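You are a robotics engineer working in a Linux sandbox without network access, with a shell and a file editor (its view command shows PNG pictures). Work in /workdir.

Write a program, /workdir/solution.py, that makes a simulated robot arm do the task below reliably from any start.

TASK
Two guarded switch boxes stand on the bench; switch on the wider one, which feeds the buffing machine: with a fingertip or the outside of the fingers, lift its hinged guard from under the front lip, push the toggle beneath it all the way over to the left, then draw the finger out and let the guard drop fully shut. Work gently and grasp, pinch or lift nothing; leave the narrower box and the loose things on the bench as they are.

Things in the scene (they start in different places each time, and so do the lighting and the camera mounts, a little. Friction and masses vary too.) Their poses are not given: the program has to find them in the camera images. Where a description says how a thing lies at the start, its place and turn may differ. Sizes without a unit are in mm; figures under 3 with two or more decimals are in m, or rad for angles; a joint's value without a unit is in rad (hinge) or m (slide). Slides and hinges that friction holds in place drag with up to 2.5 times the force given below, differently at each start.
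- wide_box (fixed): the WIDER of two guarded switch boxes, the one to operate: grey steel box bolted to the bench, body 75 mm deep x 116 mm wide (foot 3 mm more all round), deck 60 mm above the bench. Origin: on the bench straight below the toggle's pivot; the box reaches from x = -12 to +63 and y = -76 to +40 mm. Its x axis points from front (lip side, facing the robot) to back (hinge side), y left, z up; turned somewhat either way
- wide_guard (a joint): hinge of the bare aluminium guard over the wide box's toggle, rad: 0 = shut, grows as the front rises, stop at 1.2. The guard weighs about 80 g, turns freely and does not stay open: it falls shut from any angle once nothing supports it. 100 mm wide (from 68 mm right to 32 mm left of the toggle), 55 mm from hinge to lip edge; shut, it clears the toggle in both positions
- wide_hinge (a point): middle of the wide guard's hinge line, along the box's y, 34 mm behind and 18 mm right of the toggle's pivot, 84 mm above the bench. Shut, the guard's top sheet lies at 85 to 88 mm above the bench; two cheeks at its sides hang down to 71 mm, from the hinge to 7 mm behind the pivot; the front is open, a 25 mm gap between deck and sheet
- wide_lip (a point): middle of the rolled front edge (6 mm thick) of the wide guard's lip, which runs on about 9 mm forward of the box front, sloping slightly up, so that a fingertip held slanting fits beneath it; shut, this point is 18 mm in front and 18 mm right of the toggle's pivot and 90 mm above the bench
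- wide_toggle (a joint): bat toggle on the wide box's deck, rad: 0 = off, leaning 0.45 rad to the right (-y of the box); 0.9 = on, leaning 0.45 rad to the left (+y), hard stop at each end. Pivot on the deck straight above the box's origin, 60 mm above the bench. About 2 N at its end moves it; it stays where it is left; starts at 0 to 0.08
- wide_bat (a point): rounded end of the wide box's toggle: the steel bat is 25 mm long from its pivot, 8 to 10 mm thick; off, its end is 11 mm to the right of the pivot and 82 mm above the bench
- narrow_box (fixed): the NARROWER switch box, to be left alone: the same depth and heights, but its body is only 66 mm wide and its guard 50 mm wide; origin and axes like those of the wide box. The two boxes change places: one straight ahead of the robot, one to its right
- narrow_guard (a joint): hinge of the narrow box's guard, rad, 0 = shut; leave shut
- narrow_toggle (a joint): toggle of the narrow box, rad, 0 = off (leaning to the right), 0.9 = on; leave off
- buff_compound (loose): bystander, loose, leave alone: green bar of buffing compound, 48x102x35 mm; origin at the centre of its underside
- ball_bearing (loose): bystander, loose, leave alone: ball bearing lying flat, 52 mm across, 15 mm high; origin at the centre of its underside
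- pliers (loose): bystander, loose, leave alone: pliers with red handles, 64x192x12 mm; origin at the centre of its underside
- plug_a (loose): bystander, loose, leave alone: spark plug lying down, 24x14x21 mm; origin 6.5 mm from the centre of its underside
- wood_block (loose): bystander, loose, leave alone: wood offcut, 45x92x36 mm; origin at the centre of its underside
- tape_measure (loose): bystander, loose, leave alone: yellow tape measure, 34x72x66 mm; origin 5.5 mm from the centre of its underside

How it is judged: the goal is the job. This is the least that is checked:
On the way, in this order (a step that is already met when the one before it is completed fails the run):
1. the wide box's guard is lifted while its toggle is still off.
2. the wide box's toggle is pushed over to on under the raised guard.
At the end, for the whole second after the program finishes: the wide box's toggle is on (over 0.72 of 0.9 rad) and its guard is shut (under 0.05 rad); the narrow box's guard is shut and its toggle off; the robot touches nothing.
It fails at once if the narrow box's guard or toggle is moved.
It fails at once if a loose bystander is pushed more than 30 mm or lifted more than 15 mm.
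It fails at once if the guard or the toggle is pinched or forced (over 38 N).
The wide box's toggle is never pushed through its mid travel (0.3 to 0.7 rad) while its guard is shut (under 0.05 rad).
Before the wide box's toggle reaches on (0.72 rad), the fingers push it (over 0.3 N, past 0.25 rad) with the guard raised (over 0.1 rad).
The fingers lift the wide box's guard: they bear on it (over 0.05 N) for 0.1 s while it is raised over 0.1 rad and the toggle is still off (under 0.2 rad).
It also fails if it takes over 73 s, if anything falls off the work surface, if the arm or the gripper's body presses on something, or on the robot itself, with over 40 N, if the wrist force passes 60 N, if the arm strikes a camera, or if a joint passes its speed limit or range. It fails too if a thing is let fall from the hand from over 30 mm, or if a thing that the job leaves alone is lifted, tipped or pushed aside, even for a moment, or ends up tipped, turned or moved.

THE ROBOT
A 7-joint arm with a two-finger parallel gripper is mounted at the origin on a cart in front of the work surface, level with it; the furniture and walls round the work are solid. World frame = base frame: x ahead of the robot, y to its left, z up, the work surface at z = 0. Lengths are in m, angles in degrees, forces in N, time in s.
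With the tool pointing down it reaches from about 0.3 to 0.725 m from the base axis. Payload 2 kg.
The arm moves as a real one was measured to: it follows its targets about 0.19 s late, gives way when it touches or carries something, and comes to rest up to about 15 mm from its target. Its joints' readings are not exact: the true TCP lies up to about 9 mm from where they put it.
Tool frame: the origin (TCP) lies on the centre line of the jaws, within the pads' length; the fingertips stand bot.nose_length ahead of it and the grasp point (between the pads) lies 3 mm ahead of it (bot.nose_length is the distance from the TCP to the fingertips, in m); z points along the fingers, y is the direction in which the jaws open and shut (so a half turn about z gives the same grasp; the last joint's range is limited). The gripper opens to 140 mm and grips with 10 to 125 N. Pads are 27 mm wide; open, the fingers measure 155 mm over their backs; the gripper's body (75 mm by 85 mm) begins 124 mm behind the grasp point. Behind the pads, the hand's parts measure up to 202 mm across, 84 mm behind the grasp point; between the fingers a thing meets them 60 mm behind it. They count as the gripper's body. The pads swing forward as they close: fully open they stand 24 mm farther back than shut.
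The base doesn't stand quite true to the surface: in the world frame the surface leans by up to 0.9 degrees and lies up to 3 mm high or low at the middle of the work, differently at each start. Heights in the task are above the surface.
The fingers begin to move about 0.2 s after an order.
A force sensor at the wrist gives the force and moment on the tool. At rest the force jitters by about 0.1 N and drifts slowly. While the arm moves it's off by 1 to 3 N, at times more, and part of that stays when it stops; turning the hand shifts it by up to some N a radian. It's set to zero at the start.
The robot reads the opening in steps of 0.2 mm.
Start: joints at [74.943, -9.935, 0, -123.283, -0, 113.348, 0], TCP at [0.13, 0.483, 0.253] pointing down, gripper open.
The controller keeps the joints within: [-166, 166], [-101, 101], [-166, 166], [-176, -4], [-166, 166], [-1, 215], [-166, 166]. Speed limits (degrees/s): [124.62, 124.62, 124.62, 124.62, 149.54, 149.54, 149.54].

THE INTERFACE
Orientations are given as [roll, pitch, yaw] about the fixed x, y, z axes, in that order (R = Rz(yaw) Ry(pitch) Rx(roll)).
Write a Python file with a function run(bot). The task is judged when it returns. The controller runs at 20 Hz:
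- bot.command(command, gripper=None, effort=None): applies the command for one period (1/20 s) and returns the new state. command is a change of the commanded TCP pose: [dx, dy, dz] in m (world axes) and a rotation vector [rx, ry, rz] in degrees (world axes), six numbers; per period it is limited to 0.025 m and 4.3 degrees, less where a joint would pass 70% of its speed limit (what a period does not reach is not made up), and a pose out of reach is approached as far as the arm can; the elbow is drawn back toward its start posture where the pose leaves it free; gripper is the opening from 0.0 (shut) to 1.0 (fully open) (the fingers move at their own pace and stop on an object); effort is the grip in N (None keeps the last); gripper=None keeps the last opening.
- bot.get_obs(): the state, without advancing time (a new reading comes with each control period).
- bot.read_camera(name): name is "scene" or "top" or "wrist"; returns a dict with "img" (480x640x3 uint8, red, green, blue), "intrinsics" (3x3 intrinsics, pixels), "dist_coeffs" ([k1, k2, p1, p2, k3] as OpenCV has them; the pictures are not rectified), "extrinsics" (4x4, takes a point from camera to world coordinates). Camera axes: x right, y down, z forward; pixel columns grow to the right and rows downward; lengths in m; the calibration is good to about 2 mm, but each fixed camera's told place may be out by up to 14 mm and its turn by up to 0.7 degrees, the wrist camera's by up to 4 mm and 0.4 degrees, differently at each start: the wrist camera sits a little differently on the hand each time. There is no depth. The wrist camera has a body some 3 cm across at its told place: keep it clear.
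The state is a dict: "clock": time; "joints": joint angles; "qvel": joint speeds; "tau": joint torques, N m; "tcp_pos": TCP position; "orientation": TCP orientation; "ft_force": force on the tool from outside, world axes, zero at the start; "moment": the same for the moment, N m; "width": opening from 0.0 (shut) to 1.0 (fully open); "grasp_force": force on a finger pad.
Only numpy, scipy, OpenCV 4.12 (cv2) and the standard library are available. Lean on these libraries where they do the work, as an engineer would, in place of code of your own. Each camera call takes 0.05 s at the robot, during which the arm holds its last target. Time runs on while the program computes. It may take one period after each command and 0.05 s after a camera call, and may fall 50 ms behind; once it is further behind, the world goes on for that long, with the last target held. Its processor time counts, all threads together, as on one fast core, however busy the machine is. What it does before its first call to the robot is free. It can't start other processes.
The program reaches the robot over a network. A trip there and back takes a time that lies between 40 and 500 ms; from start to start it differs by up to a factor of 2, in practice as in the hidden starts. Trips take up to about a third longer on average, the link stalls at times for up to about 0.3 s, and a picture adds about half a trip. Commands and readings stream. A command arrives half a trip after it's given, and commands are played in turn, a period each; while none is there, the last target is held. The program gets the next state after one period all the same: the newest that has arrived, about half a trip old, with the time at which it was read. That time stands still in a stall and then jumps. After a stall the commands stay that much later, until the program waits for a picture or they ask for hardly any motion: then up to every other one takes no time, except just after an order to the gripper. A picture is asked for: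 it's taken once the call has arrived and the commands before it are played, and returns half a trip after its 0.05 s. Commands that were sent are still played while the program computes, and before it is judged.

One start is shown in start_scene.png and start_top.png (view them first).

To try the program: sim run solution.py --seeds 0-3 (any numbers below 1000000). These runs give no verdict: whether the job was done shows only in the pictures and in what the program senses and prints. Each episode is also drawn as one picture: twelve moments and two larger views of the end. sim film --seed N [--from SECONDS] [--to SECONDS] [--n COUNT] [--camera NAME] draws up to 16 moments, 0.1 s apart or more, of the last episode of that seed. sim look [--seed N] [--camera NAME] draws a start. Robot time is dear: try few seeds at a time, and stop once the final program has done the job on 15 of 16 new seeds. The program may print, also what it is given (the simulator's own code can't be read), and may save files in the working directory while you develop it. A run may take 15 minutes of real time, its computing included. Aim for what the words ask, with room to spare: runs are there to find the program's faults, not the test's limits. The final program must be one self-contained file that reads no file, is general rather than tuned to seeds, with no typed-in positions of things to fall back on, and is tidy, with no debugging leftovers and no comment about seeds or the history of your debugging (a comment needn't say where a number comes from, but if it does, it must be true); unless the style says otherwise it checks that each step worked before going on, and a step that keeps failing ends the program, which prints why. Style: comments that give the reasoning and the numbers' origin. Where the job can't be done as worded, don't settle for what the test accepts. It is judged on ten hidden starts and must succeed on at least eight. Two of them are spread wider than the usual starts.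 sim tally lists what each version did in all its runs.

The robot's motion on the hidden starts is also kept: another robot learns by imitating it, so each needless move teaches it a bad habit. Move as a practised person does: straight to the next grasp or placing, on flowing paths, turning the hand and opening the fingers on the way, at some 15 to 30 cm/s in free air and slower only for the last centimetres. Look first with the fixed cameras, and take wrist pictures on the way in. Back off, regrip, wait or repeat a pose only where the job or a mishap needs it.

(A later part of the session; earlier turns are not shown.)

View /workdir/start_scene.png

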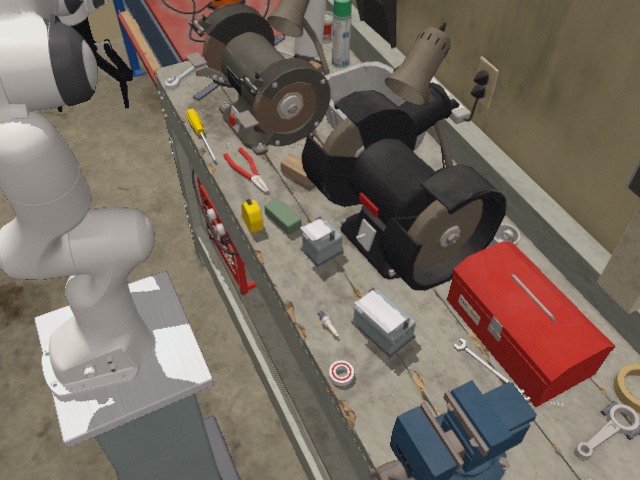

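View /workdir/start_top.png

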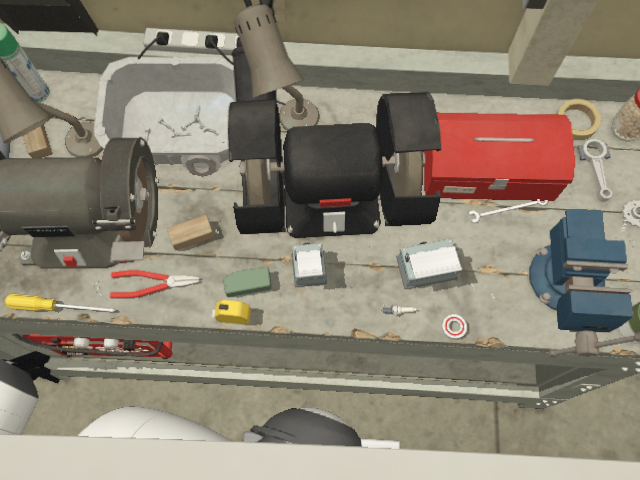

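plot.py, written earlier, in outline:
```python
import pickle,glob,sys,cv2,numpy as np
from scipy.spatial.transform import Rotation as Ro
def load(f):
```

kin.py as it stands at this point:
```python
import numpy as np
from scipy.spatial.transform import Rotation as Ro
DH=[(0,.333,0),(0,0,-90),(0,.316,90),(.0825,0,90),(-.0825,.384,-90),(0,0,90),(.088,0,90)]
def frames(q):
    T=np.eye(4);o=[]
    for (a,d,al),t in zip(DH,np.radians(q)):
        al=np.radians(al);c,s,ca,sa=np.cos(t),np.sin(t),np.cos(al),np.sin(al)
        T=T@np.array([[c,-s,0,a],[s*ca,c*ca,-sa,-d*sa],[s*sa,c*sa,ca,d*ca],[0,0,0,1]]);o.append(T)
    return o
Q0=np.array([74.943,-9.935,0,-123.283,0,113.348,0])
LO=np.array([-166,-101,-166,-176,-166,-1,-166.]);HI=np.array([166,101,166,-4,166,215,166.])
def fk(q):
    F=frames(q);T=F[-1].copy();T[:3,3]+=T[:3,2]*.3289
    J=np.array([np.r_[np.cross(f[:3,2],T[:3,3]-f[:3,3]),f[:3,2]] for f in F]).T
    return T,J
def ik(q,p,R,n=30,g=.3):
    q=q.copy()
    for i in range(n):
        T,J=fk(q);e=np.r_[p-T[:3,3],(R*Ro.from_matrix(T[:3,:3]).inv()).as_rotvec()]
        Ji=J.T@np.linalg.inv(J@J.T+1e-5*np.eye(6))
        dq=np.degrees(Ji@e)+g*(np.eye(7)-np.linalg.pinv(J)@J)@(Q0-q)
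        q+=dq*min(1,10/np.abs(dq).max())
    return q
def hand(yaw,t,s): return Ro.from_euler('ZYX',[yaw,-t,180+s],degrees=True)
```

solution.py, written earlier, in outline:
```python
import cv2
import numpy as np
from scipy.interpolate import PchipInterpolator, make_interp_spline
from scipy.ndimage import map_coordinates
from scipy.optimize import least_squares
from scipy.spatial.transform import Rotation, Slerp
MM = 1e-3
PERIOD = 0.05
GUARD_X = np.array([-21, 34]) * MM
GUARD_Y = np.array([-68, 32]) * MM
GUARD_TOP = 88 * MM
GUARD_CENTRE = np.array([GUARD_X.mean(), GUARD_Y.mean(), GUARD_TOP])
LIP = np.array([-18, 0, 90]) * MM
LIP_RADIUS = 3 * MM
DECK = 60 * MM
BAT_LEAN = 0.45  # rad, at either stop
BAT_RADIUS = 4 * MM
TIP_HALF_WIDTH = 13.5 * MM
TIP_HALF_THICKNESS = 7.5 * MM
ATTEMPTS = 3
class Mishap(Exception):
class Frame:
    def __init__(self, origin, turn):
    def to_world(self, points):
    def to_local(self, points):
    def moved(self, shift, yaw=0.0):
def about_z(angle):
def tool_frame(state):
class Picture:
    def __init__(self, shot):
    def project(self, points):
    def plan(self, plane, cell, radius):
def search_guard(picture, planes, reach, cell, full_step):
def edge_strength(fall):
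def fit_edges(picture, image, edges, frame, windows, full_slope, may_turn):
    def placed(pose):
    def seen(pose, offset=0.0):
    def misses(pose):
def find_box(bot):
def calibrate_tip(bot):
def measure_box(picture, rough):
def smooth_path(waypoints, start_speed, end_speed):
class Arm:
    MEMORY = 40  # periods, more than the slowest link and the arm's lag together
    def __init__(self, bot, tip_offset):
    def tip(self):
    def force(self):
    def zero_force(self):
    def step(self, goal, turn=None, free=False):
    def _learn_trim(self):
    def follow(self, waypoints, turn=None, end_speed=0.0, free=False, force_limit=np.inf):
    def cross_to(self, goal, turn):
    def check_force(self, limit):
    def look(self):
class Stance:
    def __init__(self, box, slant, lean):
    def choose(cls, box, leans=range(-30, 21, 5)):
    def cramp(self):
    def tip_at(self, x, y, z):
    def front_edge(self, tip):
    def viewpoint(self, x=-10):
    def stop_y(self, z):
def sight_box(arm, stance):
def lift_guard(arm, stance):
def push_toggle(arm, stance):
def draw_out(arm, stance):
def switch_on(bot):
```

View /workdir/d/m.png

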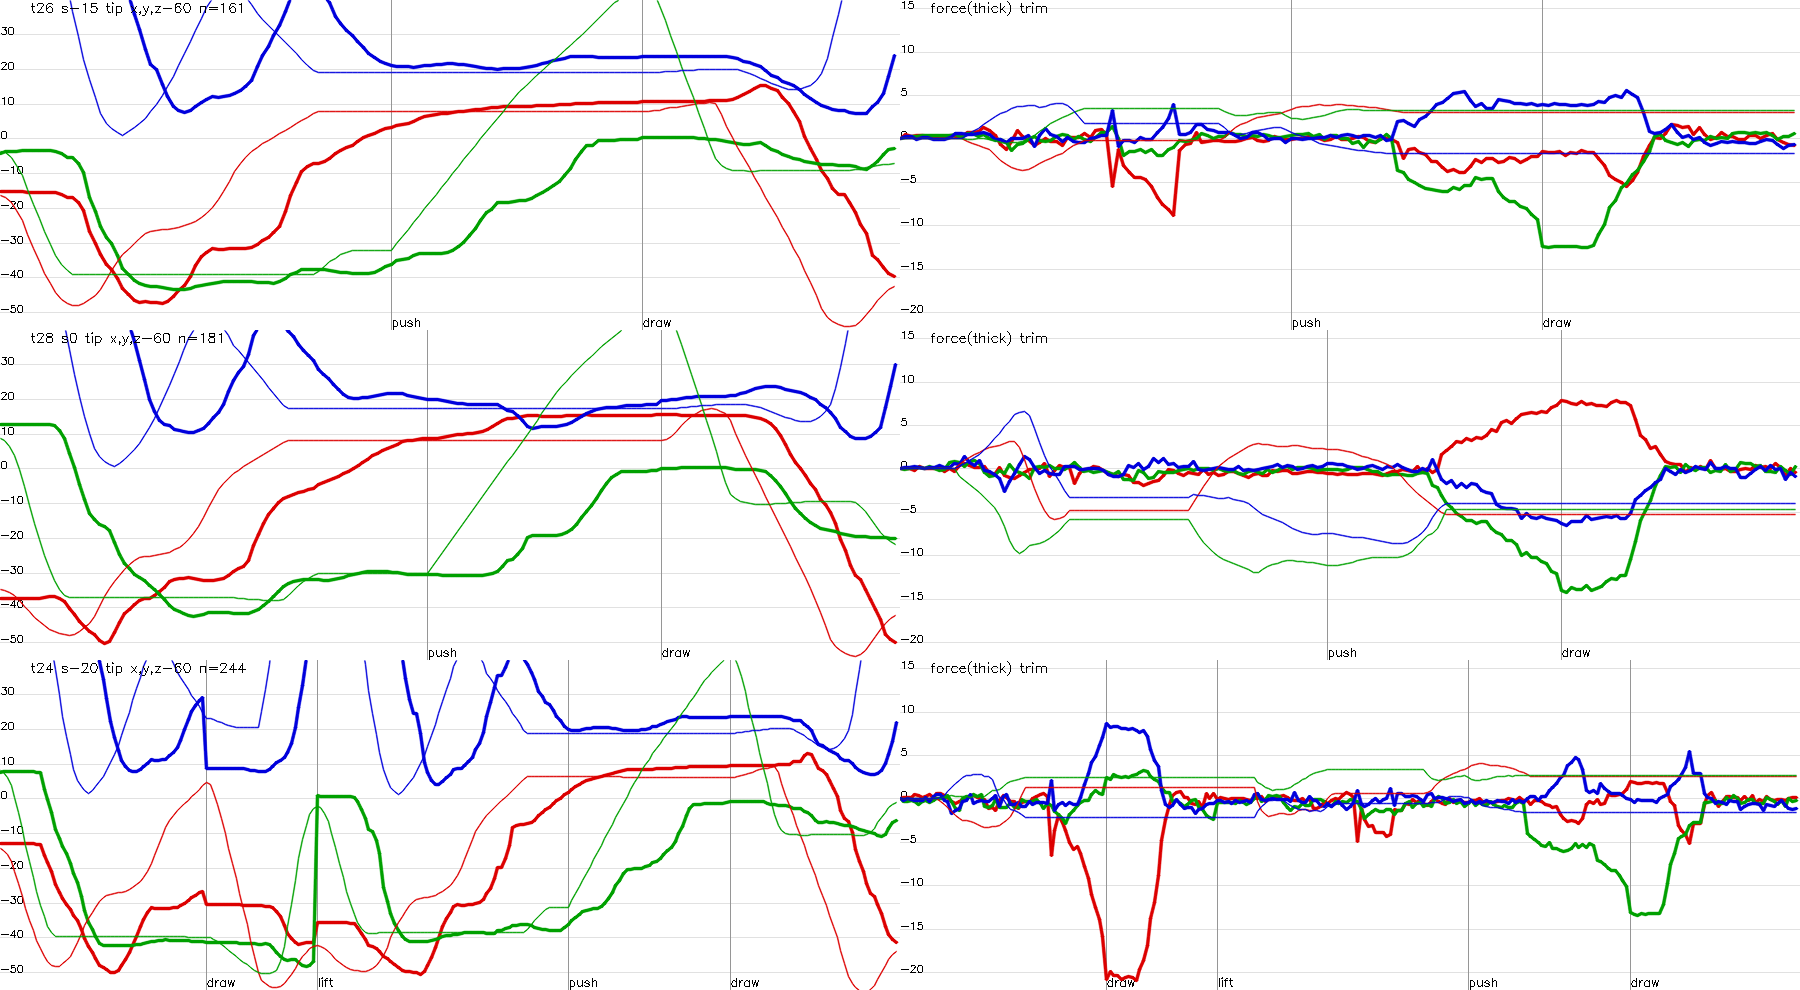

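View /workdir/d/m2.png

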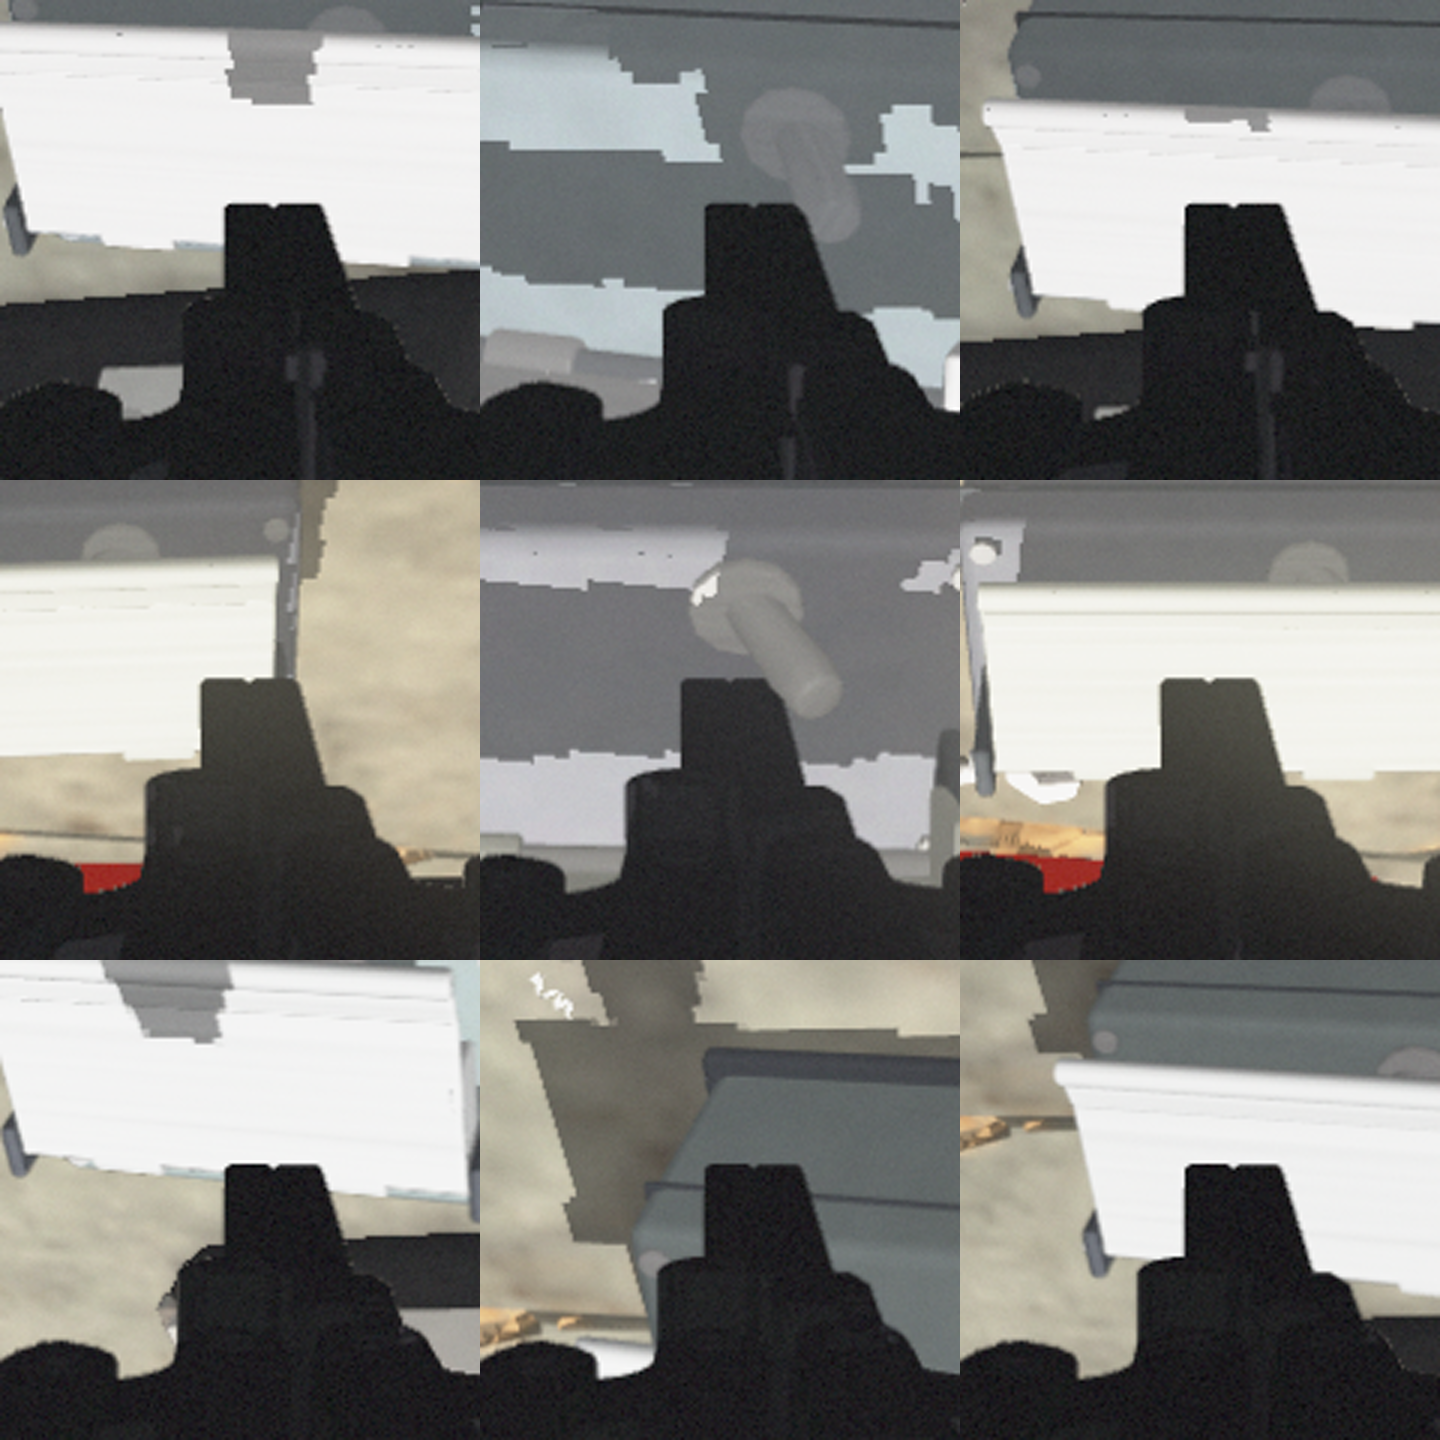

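```bash
cd /workdir; python3 - <<'E'
from plot import *
for f in sorted(glob.glob('d/r_*')):
    d=load(f)
    if d['s']==0:
        for i in range(40,len(d['q']),8): print(i,d['tag'][i],d['q'][i].round(),d['L'][i][1]['qvel'].round(),d['tip'][i])
E
cat > xz.py <<'E'
from plot import *
T=[]
for f in sorted(glob.glob('d/r_*')):
    d=load(f)
    if 0: continue
    im=np.full((460,400,3),255,'u1');P=lambda x,z:(int((x+55)*4.5),int((135-z)*4.5))
    for v in range(-50,40,10): cv2.line(im,P(v,0),P(v,140),(235,)*3);cv2.putText(im,str(v),P(v,36),0,.35,(0,0,0))
    for v in range(40,140,10): cv2.line(im,P(-60,v),P(40,v),(235,)*3);cv2.putText(im,str(v),P(-55,v),0,.35,(0,0,0))
    cv2.rectangle(im,P(-12,60),P(40,0),(120,)*3);cv2.circle(im,P(34,84),int(52.3*4.5),(150,)*3);cv2.circle(im,P(-18,90),13,(0,0,0));cv2.rectangle(im,P(-4,82),P(4,60),(150,)*3)
    n=d['R'].apply([13.5,0,0]);F=d['tip']+n;t=np.radians(d['t']);G=d['goal']+13.5*np.array([np.cos(t),0,np.sin(t)]);i0=np.argmax(d['tag']=='lift');f0=np.median(d['f'][i0:i0+15],0)
    fm=np.linalg.norm(d['f']-f0,axis=1)
    for i in range(i0,len(F)-1):
        cv2.line(im,P(*G[i,::2]),P(*G[i+1,::2]),(200,200,120),1)
        c={'lift':(200,0,0),'push':(0,150,0),'draw':(180,120,200)}[d['tag'][i]]
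        cv2.line(im,P(*F[i,::2]),P(*F[i+1,::2]),c,2,cv2.LINE_AA)
        if fm[i]>2.5 and d['tag'][i]=='lift': cv2.circle(im,P(*F[i,::2]),int(fm[i]),(0,0,255))
    L=d['tag']=='lift';Pu=d['tag']=='push';LO=np.array([-166,-101,-166,-176,-166,-1,-166.]);HI=np.array([166,101,166,-4,166,215,166.])
    cv2.putText(im,'(%.2f %.2f %d) t%d s%d lag%d lift %.1fN'%(*d['O'][:2],d['yaw'],d['t'],d['s'],d['lag'],fm[L].max()),(30,14),0,.45,(0,0,0))
    ins=(F[:,0]>8)&(F[:,2]<100)&(np.arange(len(F))>i0)
    if Pu.any(): cv2.putText(im,'low %.0f y %.0f..%.0f jm %.0f'%(d['low'][ins].min(),*np.sort(d['tip'][L&(F[:,0]>-15)&(F[:,2]<115),1])[[0,-1]],np.minimum(d['q']-LO,HI-d['q']).min()),(30,30),0,.45,(0,0,0))
    T.append(im)
while len(T)%4: T.append(T[0]*0)
cv2.imwrite('d/xz.png',np.vstack([np.hstack(T[i:i+4]) for i in range(0,len(T),4)]))
E
python3 xz.py
```

View /workdir/d/xz.png

```text
40  [  49.  -27.  -16. -146.  -11.  130.   -7.] [-27. -11. -13. -15.  -8.  15. -11.] [-45.3 534.2 201.9]
48  [  37.  -32.  -22. -152.  -14.  136.  -13.] [-28.  -9. -14. -12.  -5.  14. -16.] [-20.8 410.7 190.8]
56  [  26.  -33.  -29. -155.  -15.  142.  -20.] [-24.  -0. -20.  -3.   0.  15. -21.] [-13.8 299.1 183.2]
64  [  19.  -31.  -38. -155.  -12.  148.  -30.] [-10.  11. -26.   6.  17.  14. -28.] [-19.3 185.6 175.4]
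72 lift [  21.  -18.  -57. -144.    9.  153.  -53.] [ 0.  1. -0.  0.  0.  0.  0.] [-37.3  12.9 160.4]
80 lift [  21.  -18.  -57. -144.    9.  153.  -53.] [ 0.  1.  0.  0.  6. -0. -5.] [-37.1  12.9 160.5]
88 lift [  27.  -13.  -67. -142.   24.  153.  -68.] [ 44.  27. -53.   9.  73.   0. -70.] [-45.4  -8.7 136.8]
96 lift [  32.    4.  -72. -137.   55.  147.  -93.] [-34.  44.  38.  13.  43. -12. -28.] [-41.6 -27.3 104.4]
104 lift [  20.   13.  -59. -134.   61.  145.  -97.] [-24.   7.  25.   9.  -0.  -0.  -0.] [-34.2 -37.7  72.9]
112 lift [  12.   13.  -51. -132.   58.  145.  -96.] [-17.  -8.  16.  -0. -16.  -0.  10.] [-32.1 -41.8  71.6]
120 lift [   6.    9.  -46. -132.   52.  146.  -90.] [-15. -11.  16.   2. -18.   2.  16.] [-28.  -41.6  89.4]
128 lift [  -0.    7.  -38. -131.   50.  146.  -88.] [-16.   2.  19.  -0.   0.   3.  -0.] [ -8.5 -34.  101.2]
136 lift [  -6.    9.  -31. -131.   51.  148.  -88.] [-13.   5.  15.   2.   4.   3.  -0.] [ -3.9 -32.   87.1]
144 lift [ -10.   10.  -25. -131.   51.  149.  -88.] [-10.  -0.  12.   1.   0.   2.   0.] [  1.8 -29.8  80.5]
152 lift [ -15.   10.  -21. -130.   51.  149.  -88.] [-10.   1.  10.   1.   0.   1.  -0.] [  7.8 -30.1  81.6]
160 push [ -18.   10.  -18. -130.   51.  150.  -88.] [-8.  0.  9.  0.  0.  2. -0.] [  9.1 -30.5  79.6]
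168 push [ -21.   10.  -14. -130.   51.  150.  -88.] [-7. -0.  8.  0.  0.  2.  0.] [ 10.8 -30.6  78.6]
176 push [ -23.   10.  -11. -131.   51.  152.  -87.] [-3. -0.  8. -4.  0.  5.  2.] [ 15.2 -22.8  74.1]
184 push [ -25.    9.   -8. -132.   51.  155.  -87.] [-3. -2.  6. -4.  0.  7.  1.] [ 15.2 -18.9  72.5]
192 push [ -25.    7.   -6. -135.   51.  157.  -86.] [-0. -5.  5. -7.  0.  6.  3.] [15.4 -6.2 77.5]
200 push [ -25.    6.   -4. -136.   51.  159.  -85.] [-1. -1.  3. -2.  0.  4.  1.] [15.5 -0.7 78.4]
208 draw [ -26.    6.   -3. -137.   51.  161.  -85.] [-0. -1.  0. -0. -0. -0.  0.] [15.5  0.3 80.3]
216 draw [ -26.    6.   -3. -138.   51.  161.  -85.] [-1.  0.  0.  0.  0. -0. -0.] [15.4  0.4 80.9]
224 draw [ -28.    6.   -3. -136.   50.  158.  -84.] [ -7.   1.  -0.   5.  -4. -14.  -0.] [14.5 -0.4 83.4]
232 draw [ -30.    6.   -3. -136.   49.  155.  -85.] [-6. -0.  0. -0. -0. -3. -5.] [  0.2 -12.8  81.9]
240 draw [ -32.    6.   -3. -137.   49.  155.  -87.] [-5. -1. -0. -5.  0.  0. -6.] [-20.3 -18.5  72. ]
248 draw [ -34.    4.   -3. -139.   49.  155.  -89.] [ -5. -10.  -1.  -7.  -0.  -6.  -2.] [-43.3 -19.8  71.8]
```

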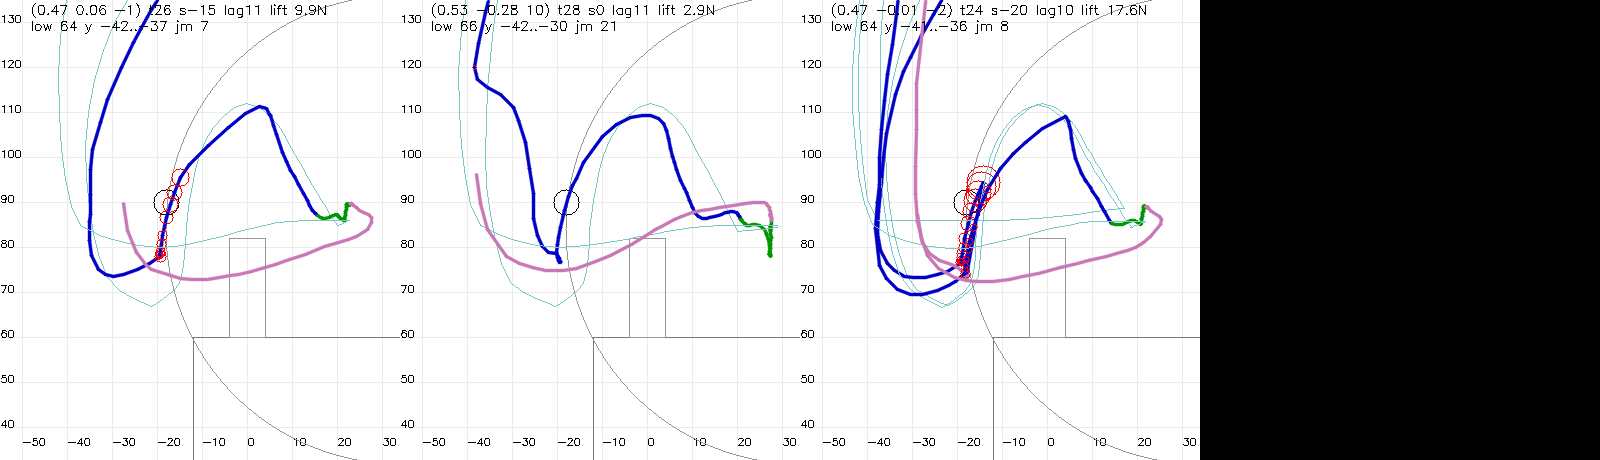

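```bash
cd /workdir; cat > peek.py <<'E'
from plot import *
from solution import *
T=[]
for f in sorted(glob.glob('d/r_*')):
    d=load(f);box=Frame(d['O'],about_z(d['yaw']));c=Picture(d['pics'][-2][1]);k=4;u0,v0=285,205
    im=np.clip(c.rgb[v0:v0+100,u0:u0+110,::-1]*1.4,0,255).astype('u1');im=cv2.resize(im,None,fx=k,fy=k,interpolation=cv2.INTER_CUBIC)
    def mark(p,col,r=2):
        for uv in c.project(box.to_world(np.array(p,float)*MM)): cv2.circle(im,tuple(((uv-[u0,v0]+.5)*k).astype(int)),r,col,-1)
    mark([(8*np.cos(a),8*np.sin(a),61) for a in np.arange(0,6.28,.3)],(0,255,255),1)
    mark([(-12,y,60) for y in range(-30,30,3)],(255,255,0),1)
    for a,col in((.45,(0,255,0)),(.27,(0,0,255))): mark([(0,l*np.sin(a),60+l*np.cos(a)) for l in(0,5,10,15,20,25)],col)
    T.append(im)
while len(T)%4: T.append(T[0]*0)
cv2.imwrite('d/m2.png',np.vstack([np.hstack(T[i:i+4]) for i in range(0,len(T),4)]))
E
python3 peek.py
cat > t12.py <<'E'
import kin,solution as S,sys,numpy as np
from kin import *
from multiprocessing import Pool
W=np.array([0,1,1,1,1,1,0])*.025
class Bot:
    nose_length=.022
    def __init__(s): s.q=Q0.copy();s.Q=[];T=fk(s.q)[0];s.p=T[:3,3].copy();s.R=Ro.from_matrix(T[:3,:3])
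    def get_obs(s): return dict(tcp_pos=s.p.copy(),orientation=s.R.as_euler('xyz',degrees=True),ft_force=np.zeros(3))
    def command(s,c,gripper=None):
        s.p=s.p+c[:3];s.R=Ro.from_rotvec(c[3:],degrees=True)*s.R
        for it in range(2):
            T,J=fk(s.q);e=np.r_[s.p-T[:3,3],(s.R*Ro.from_matrix(T[:3,:3]).inv()).as_rotvec()]
            Ji=np.linalg.pinv(J);s.q=s.q+np.degrees(Ji@e)+(it==0)*(np.eye(7)-Ji@J)@(W*(Q0-s.q))
        s.Q.append(s.q);return s.get_obs()
def sim(a):
    (x,y,w),s=a;b=Bot();arm=S.Arm(b,np.array([0,0,.022]));box=S.Frame([x,y,0],S.about_z(w));st=S.Stance(box,28,s)
    arm.cross_to(st.viewpoint(),st.turn);n=len(b.Q);S.lift_guard(arm,st);arm.follow([(st.tip_at(16,5,82),.03)]);S.draw_out(arm,st)
    Q=np.array(b.Q);V=np.abs(np.diff(Q,axis=0))*20
    return np.minimum(Q-LO,HI-Q).min(),V[:n].max(),V[n:].max(),Q[n][2],st.cramp()>0
if __name__=='__main__':
    pl=[(x,y,w) for x,y in((.46,-.1),(.5,0),(.44,-.2),(.5,-.2),(.46,-.28),(.53,-.28),(.58,-.33)) for w in(-35,-20,-10,0,10,25)]
    ss=(-30,-20,-10,0,10,20);r=Pool(4).map(sim,[(p,s) for p in pl for s in ss])
    print(' '*18,*['%17d'%s for s in ss])
    for i,p in enumerate(pl): print('%18s'%str(p),*['%3.0f %3.0f/%3.0f q%4.0f%s'%(*v[:4],' *'[int(v[4])]) for v in r[i*6:i*6+6]])
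E
OMP_NUM_THREADS=1 python3 t12.py
```

View /workdir/d/m2.png

```text
                                 -30               -20               -10                 0                10                20
 (0.46, -0.1, -35)  24  37/ 25 q -12   16  35/ 28 q -10    8  35/ 36 q  -9*   1  42/ 58 q -11*  -5  42/ 56 q -17*  -8  42/ 63 q -30*
 (0.46, -0.1, -20)  15  34/ 30 q  -9    8  34/ 40 q  -9    3  40/ 55 q -11*  -3  41/ 56 q -18*  -5  39/ 53 q -29*  -2  38/ 56 q -43*
 (0.46, -0.1, -10)   9  32/ 40 q  -7    4  38/ 55 q  -9*  -2  42/120 q -14*  -4  39/ 52 q -24*  -2  36/ 48 q -37*   4  35/ 51 q -49*
   (0.46, -0.1, 0)   4  36/ 56 q  -7*   1  43/100 q -11*  -5  41/ 96 q -19*  -2  37/ 49 q -32*   3  34/ 47 q -43*  11  32/ 38 q -55 
  (0.46, -0.1, 10)   1  44/ 84 q  -9*  -6  47/556 q -15*  -4  39/ 54 q -26*   1  34/ 44 q -38*   9  32/ 39 q -49   18  35/ 40 q -61 
  (0.46, -0.1, 25)  -3  57/175 q -12*  -6  44/ 64 q -25*  -0  36/ 46 q -38*   9  32/ 40 q -48   20  34/ 38 q -57   24  44/ 79 q -73 
     (0.5, 0, -35)  37  45/ 27 q -12   28  42/ 24 q  -9   18  39/ 29 q  -6   10  37/ 40 q  -5*   2  43/ 92 q  -6*  -5  40/ 56 q -16*
     (0.5, 0, -20)  27  39/ 25 q  -8   19  37/ 29 q  -6   12  34/ 39 q  -6*   5  40/ 68 q  -9*  -1  37/ 49 q -18*  -2  34/ 73 q -33*
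     (0.5, 0, -10)  20  38/ 27 q  -6   14  35/ 37 q  -6    9  38/ 52 q  -8*   2  38/ 75 q -14*   0  34/ 48 q -27*   2  33/ 66 q -42*
       (0.5, 0, 0)  15  38/ 37 q  -4   11  36/ 51 q  -6    5  40/ 88 q -11*   1  35/ 47 q -21*   3  31/ 58 q -35*   7  33/ 59 q -49 
      (0.5, 0, 10)  11  38/ 50 q  -4    7  41/ 82 q  -7*   1  39/131 q -15*   2  32/ 48 q -29*   7  30/ 56 q -43   14  35/ 45 q -55 
      (0.5, 0, 25)   5  48/ 89 q  -5*  -2  46/302 q -12*   1  33/ 47 q -27*   7  29/ 52 q -41   16  34/ 45 q -52   24  42/151 q -65 
 (0.44, -0.2, -35)  18  33/ 27 q -14   12  33/ 37 q -13    6  39/ 49 q -14*  -1  41/ 80 q -19*  -3  41/ 53 q -30*  -1  40/ 60 q -43*
 (0.44, -0.2, -20)  11  33/ 42 q -11    6  39/ 59 q -13*   1  41/123 q -18*  -2  40/ 49 q -28*   1  39/ 51 q -41*   7  38/ 50 q -53 
 (0.44, -0.2, -10)   6  38/ 59 q -12*   3  43/ 99 q -15*  -2  41/102 q -23*   0  39/ 46 q -36*   6  38/ 48 q -48   12  36/ 39 q -59 
   (0.44, -0.2, 0)   3  45/ 87 q -13*   1  45/391 q -19*  -2  40/ 50 q -30*   4  37/ 46 q -43   12  36/ 38 q -54   16  37/ 43 q -66 
  (0.44, -0.2, 10)   1  53/128 q -16*  -4  44/137 q -25*   1  39/ 49 q -38*   9  36/ 44 q -49   16  33/ 40 q -59   20  45/ 49 q -76 
  (0.44, -0.2, 25)  -6  56/ 91 q -21*  -1  41/ 69 q -39    8  36/ 51 q -49   15  34/ 40 q -57   21  40/ 56 q -70   26 101/ 32 q -98 
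  (0.5, -0.2, -35)  29  29/ 24 q -16   22  28/ 32 q -15   17  33/ 46 q -15   11  36/ 74 q -18*   7  36/ 66 q -30*   7  35/ 81 q -46*
  (0.5, -0.2, -20)  21  29/ 35 q -13   17  33/ 50 q -14   12  35/ 75 q -18    8  34/ 46 q -28   10  33/ 73 q -44   14  34/ 62 q -58 
  (0.5, -0.2, -10)  16  32/ 48 q -13   13  36/ 77 q -15   10  35/161 q -22    9  33/ 75 q -37   14  31/ 64 q -52   17  37/ 52 q -66 
    (0.5, -0.2, 0)  13  38/ 70 q -14   11  39/137 q -18    7  34/ 85 q -30   13  31/ 67 q -45   18  34/ 56 q -59   21  45/ 53 q -76 
   (0.5, -0.2, 10)  12  46/111 q -15    6  37/370 q -23   10  33/ 82 q -40   17  31/ 59 q -53   21  38/ 66 q -66   24  68/ 36 q -92 
   (0.5, -0.2, 25)   8  57/316 q -12    8  35/101 q -40   16  33/ 68 q -53   21  38/ 62 q -64   25  54/ 37 q -86   28 216/ 32 q -57 
(0.46, -0.28, -35)  24  28/ 29 q -17   19  32/ 41 q -17   14  36/ 62 q -19    8  38/ 49 q -26    8  38/ 75 q -40    8  38/ 69 q -55 
(0.46, -0.28, -20)  17  33/ 47 q -16   14  37/ 74 q -18   10  37/141 q -24    9  36/ 73 q -38   12  36/ 63 q -53   13  38/ 53 q -67 
(0.46, -0.28, -10)  14  37/ 68 q -16   12  39/130 q -20    7  37/ 80 q -32   12  35/ 66 q -47   14  34/ 55 q -60   17  45/ 47 q -77 
  (0.46, -0.28, 0)  10  43/106 q -18    6  39/618 q -24   10  36/ 82 q -41   14  34/ 59 q -54   17  39/ 55 q -68   20  61/ 37 q -91 
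 (0.46, -0.28, 10)  -2  49/256 q -19    6  39/178 q -35   12  35/ 72 q -50   16  36/ 54 q -62   20  48/ 45 q -79   24 111/ 32 q-102 
 (0.46, -0.28, 25)   0  51/163 q -31    9  37/ 78 q -52   14  37/ 59 q -61   20  44/ 51 q -74   24  98/ 28 q -99   29 570/ 35 q-112 
(0.53, -0.28, -35)  35  24/ 23 q -19   29  28/ 33 q -19   24  31/ 48 q -20   19  33/ 49 q -26   16  32/125 q -43   14  39/ 81 q -63 
(0.53, -0.28, -20)  28  28/ 36 q -17   24  31/ 55 q -19   21  32/ 71 q -24   19  31/246 q -40   18  37/ 91 q -59   18  48/ 52 q -78 
(0.53, -0.28, -10)  24  31/ 52 q -17   21  33/ 87 q -20   -8  32/1847 q -32   19  33/154 q -51   20  43/ 90 q -69   21  70/ 39 q -94 
  (0.53, -0.28, 0)  20  36/ 81 q -18   19  33/178 q -24   19  31/191 q -43   20  39/135 q -61   22  54/ 46 q -85   24 137/ 30 q-105 
 (0.53, -0.28, 10)  16  44/158 q -19    5  33/320 q -34   19  36/106 q -55   22  45/ 95 q -72   24 161/ 34 q-101   26 614/ 33 q-104 
 (0.53, -0.28, 25)   3  42/178 q -25   16  43/104 q -59   20  47/ 66 q -71   24  89/ 34 q -96   27 196/ 28 q -54   30 106/ 38 q -41 
(0.58, -0.33, -35)  36  25/ 22 q -22   31  27/ 28 q -22   27  29/ 36 q -23   23  30/ 50 q -31   20  64/ 78 q -51   19  74/ 60 q -93 
(0.58, -0.33, -20)  30  27/ 32 q -21   27  29/ 45 q -22   24  29/ 31 q -29   23  61/ 70 q -44   22  95/ 40 q -61   22 193/ 34 q-107 
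(0.58, -0.33, -10)  26  29/ 47 q -21   24  30/ 62 q -24   23  47/ 81 q -37   23  79/ 48 q -52   23 127/ 27 q -58   21 1366/ 28 q-102 
  (0.58, -0.33, 0)  23  31/ 73 q -21   23  30/340 q -29   23  73/ 64 q -48   23 102/ 33 q -57   24 130/ 24 q -54   26 149/ 32 q -45 
 (0.58, -0.33, 10)  21  33/138 q -22   21  72/136 q -46   23  99/ 47 q -59   24 126/ 28 q -56   26 115/ 27 q -48   28 107/ 37 q -38 
 (0.58, -0.33, 25)  13 107/158 q -75   20  81/ 73 q -90   23 337/ 36 q-108   26 134/ 27 q -50   28  94/ 32 q -39   30  81/ 49 q -29
```

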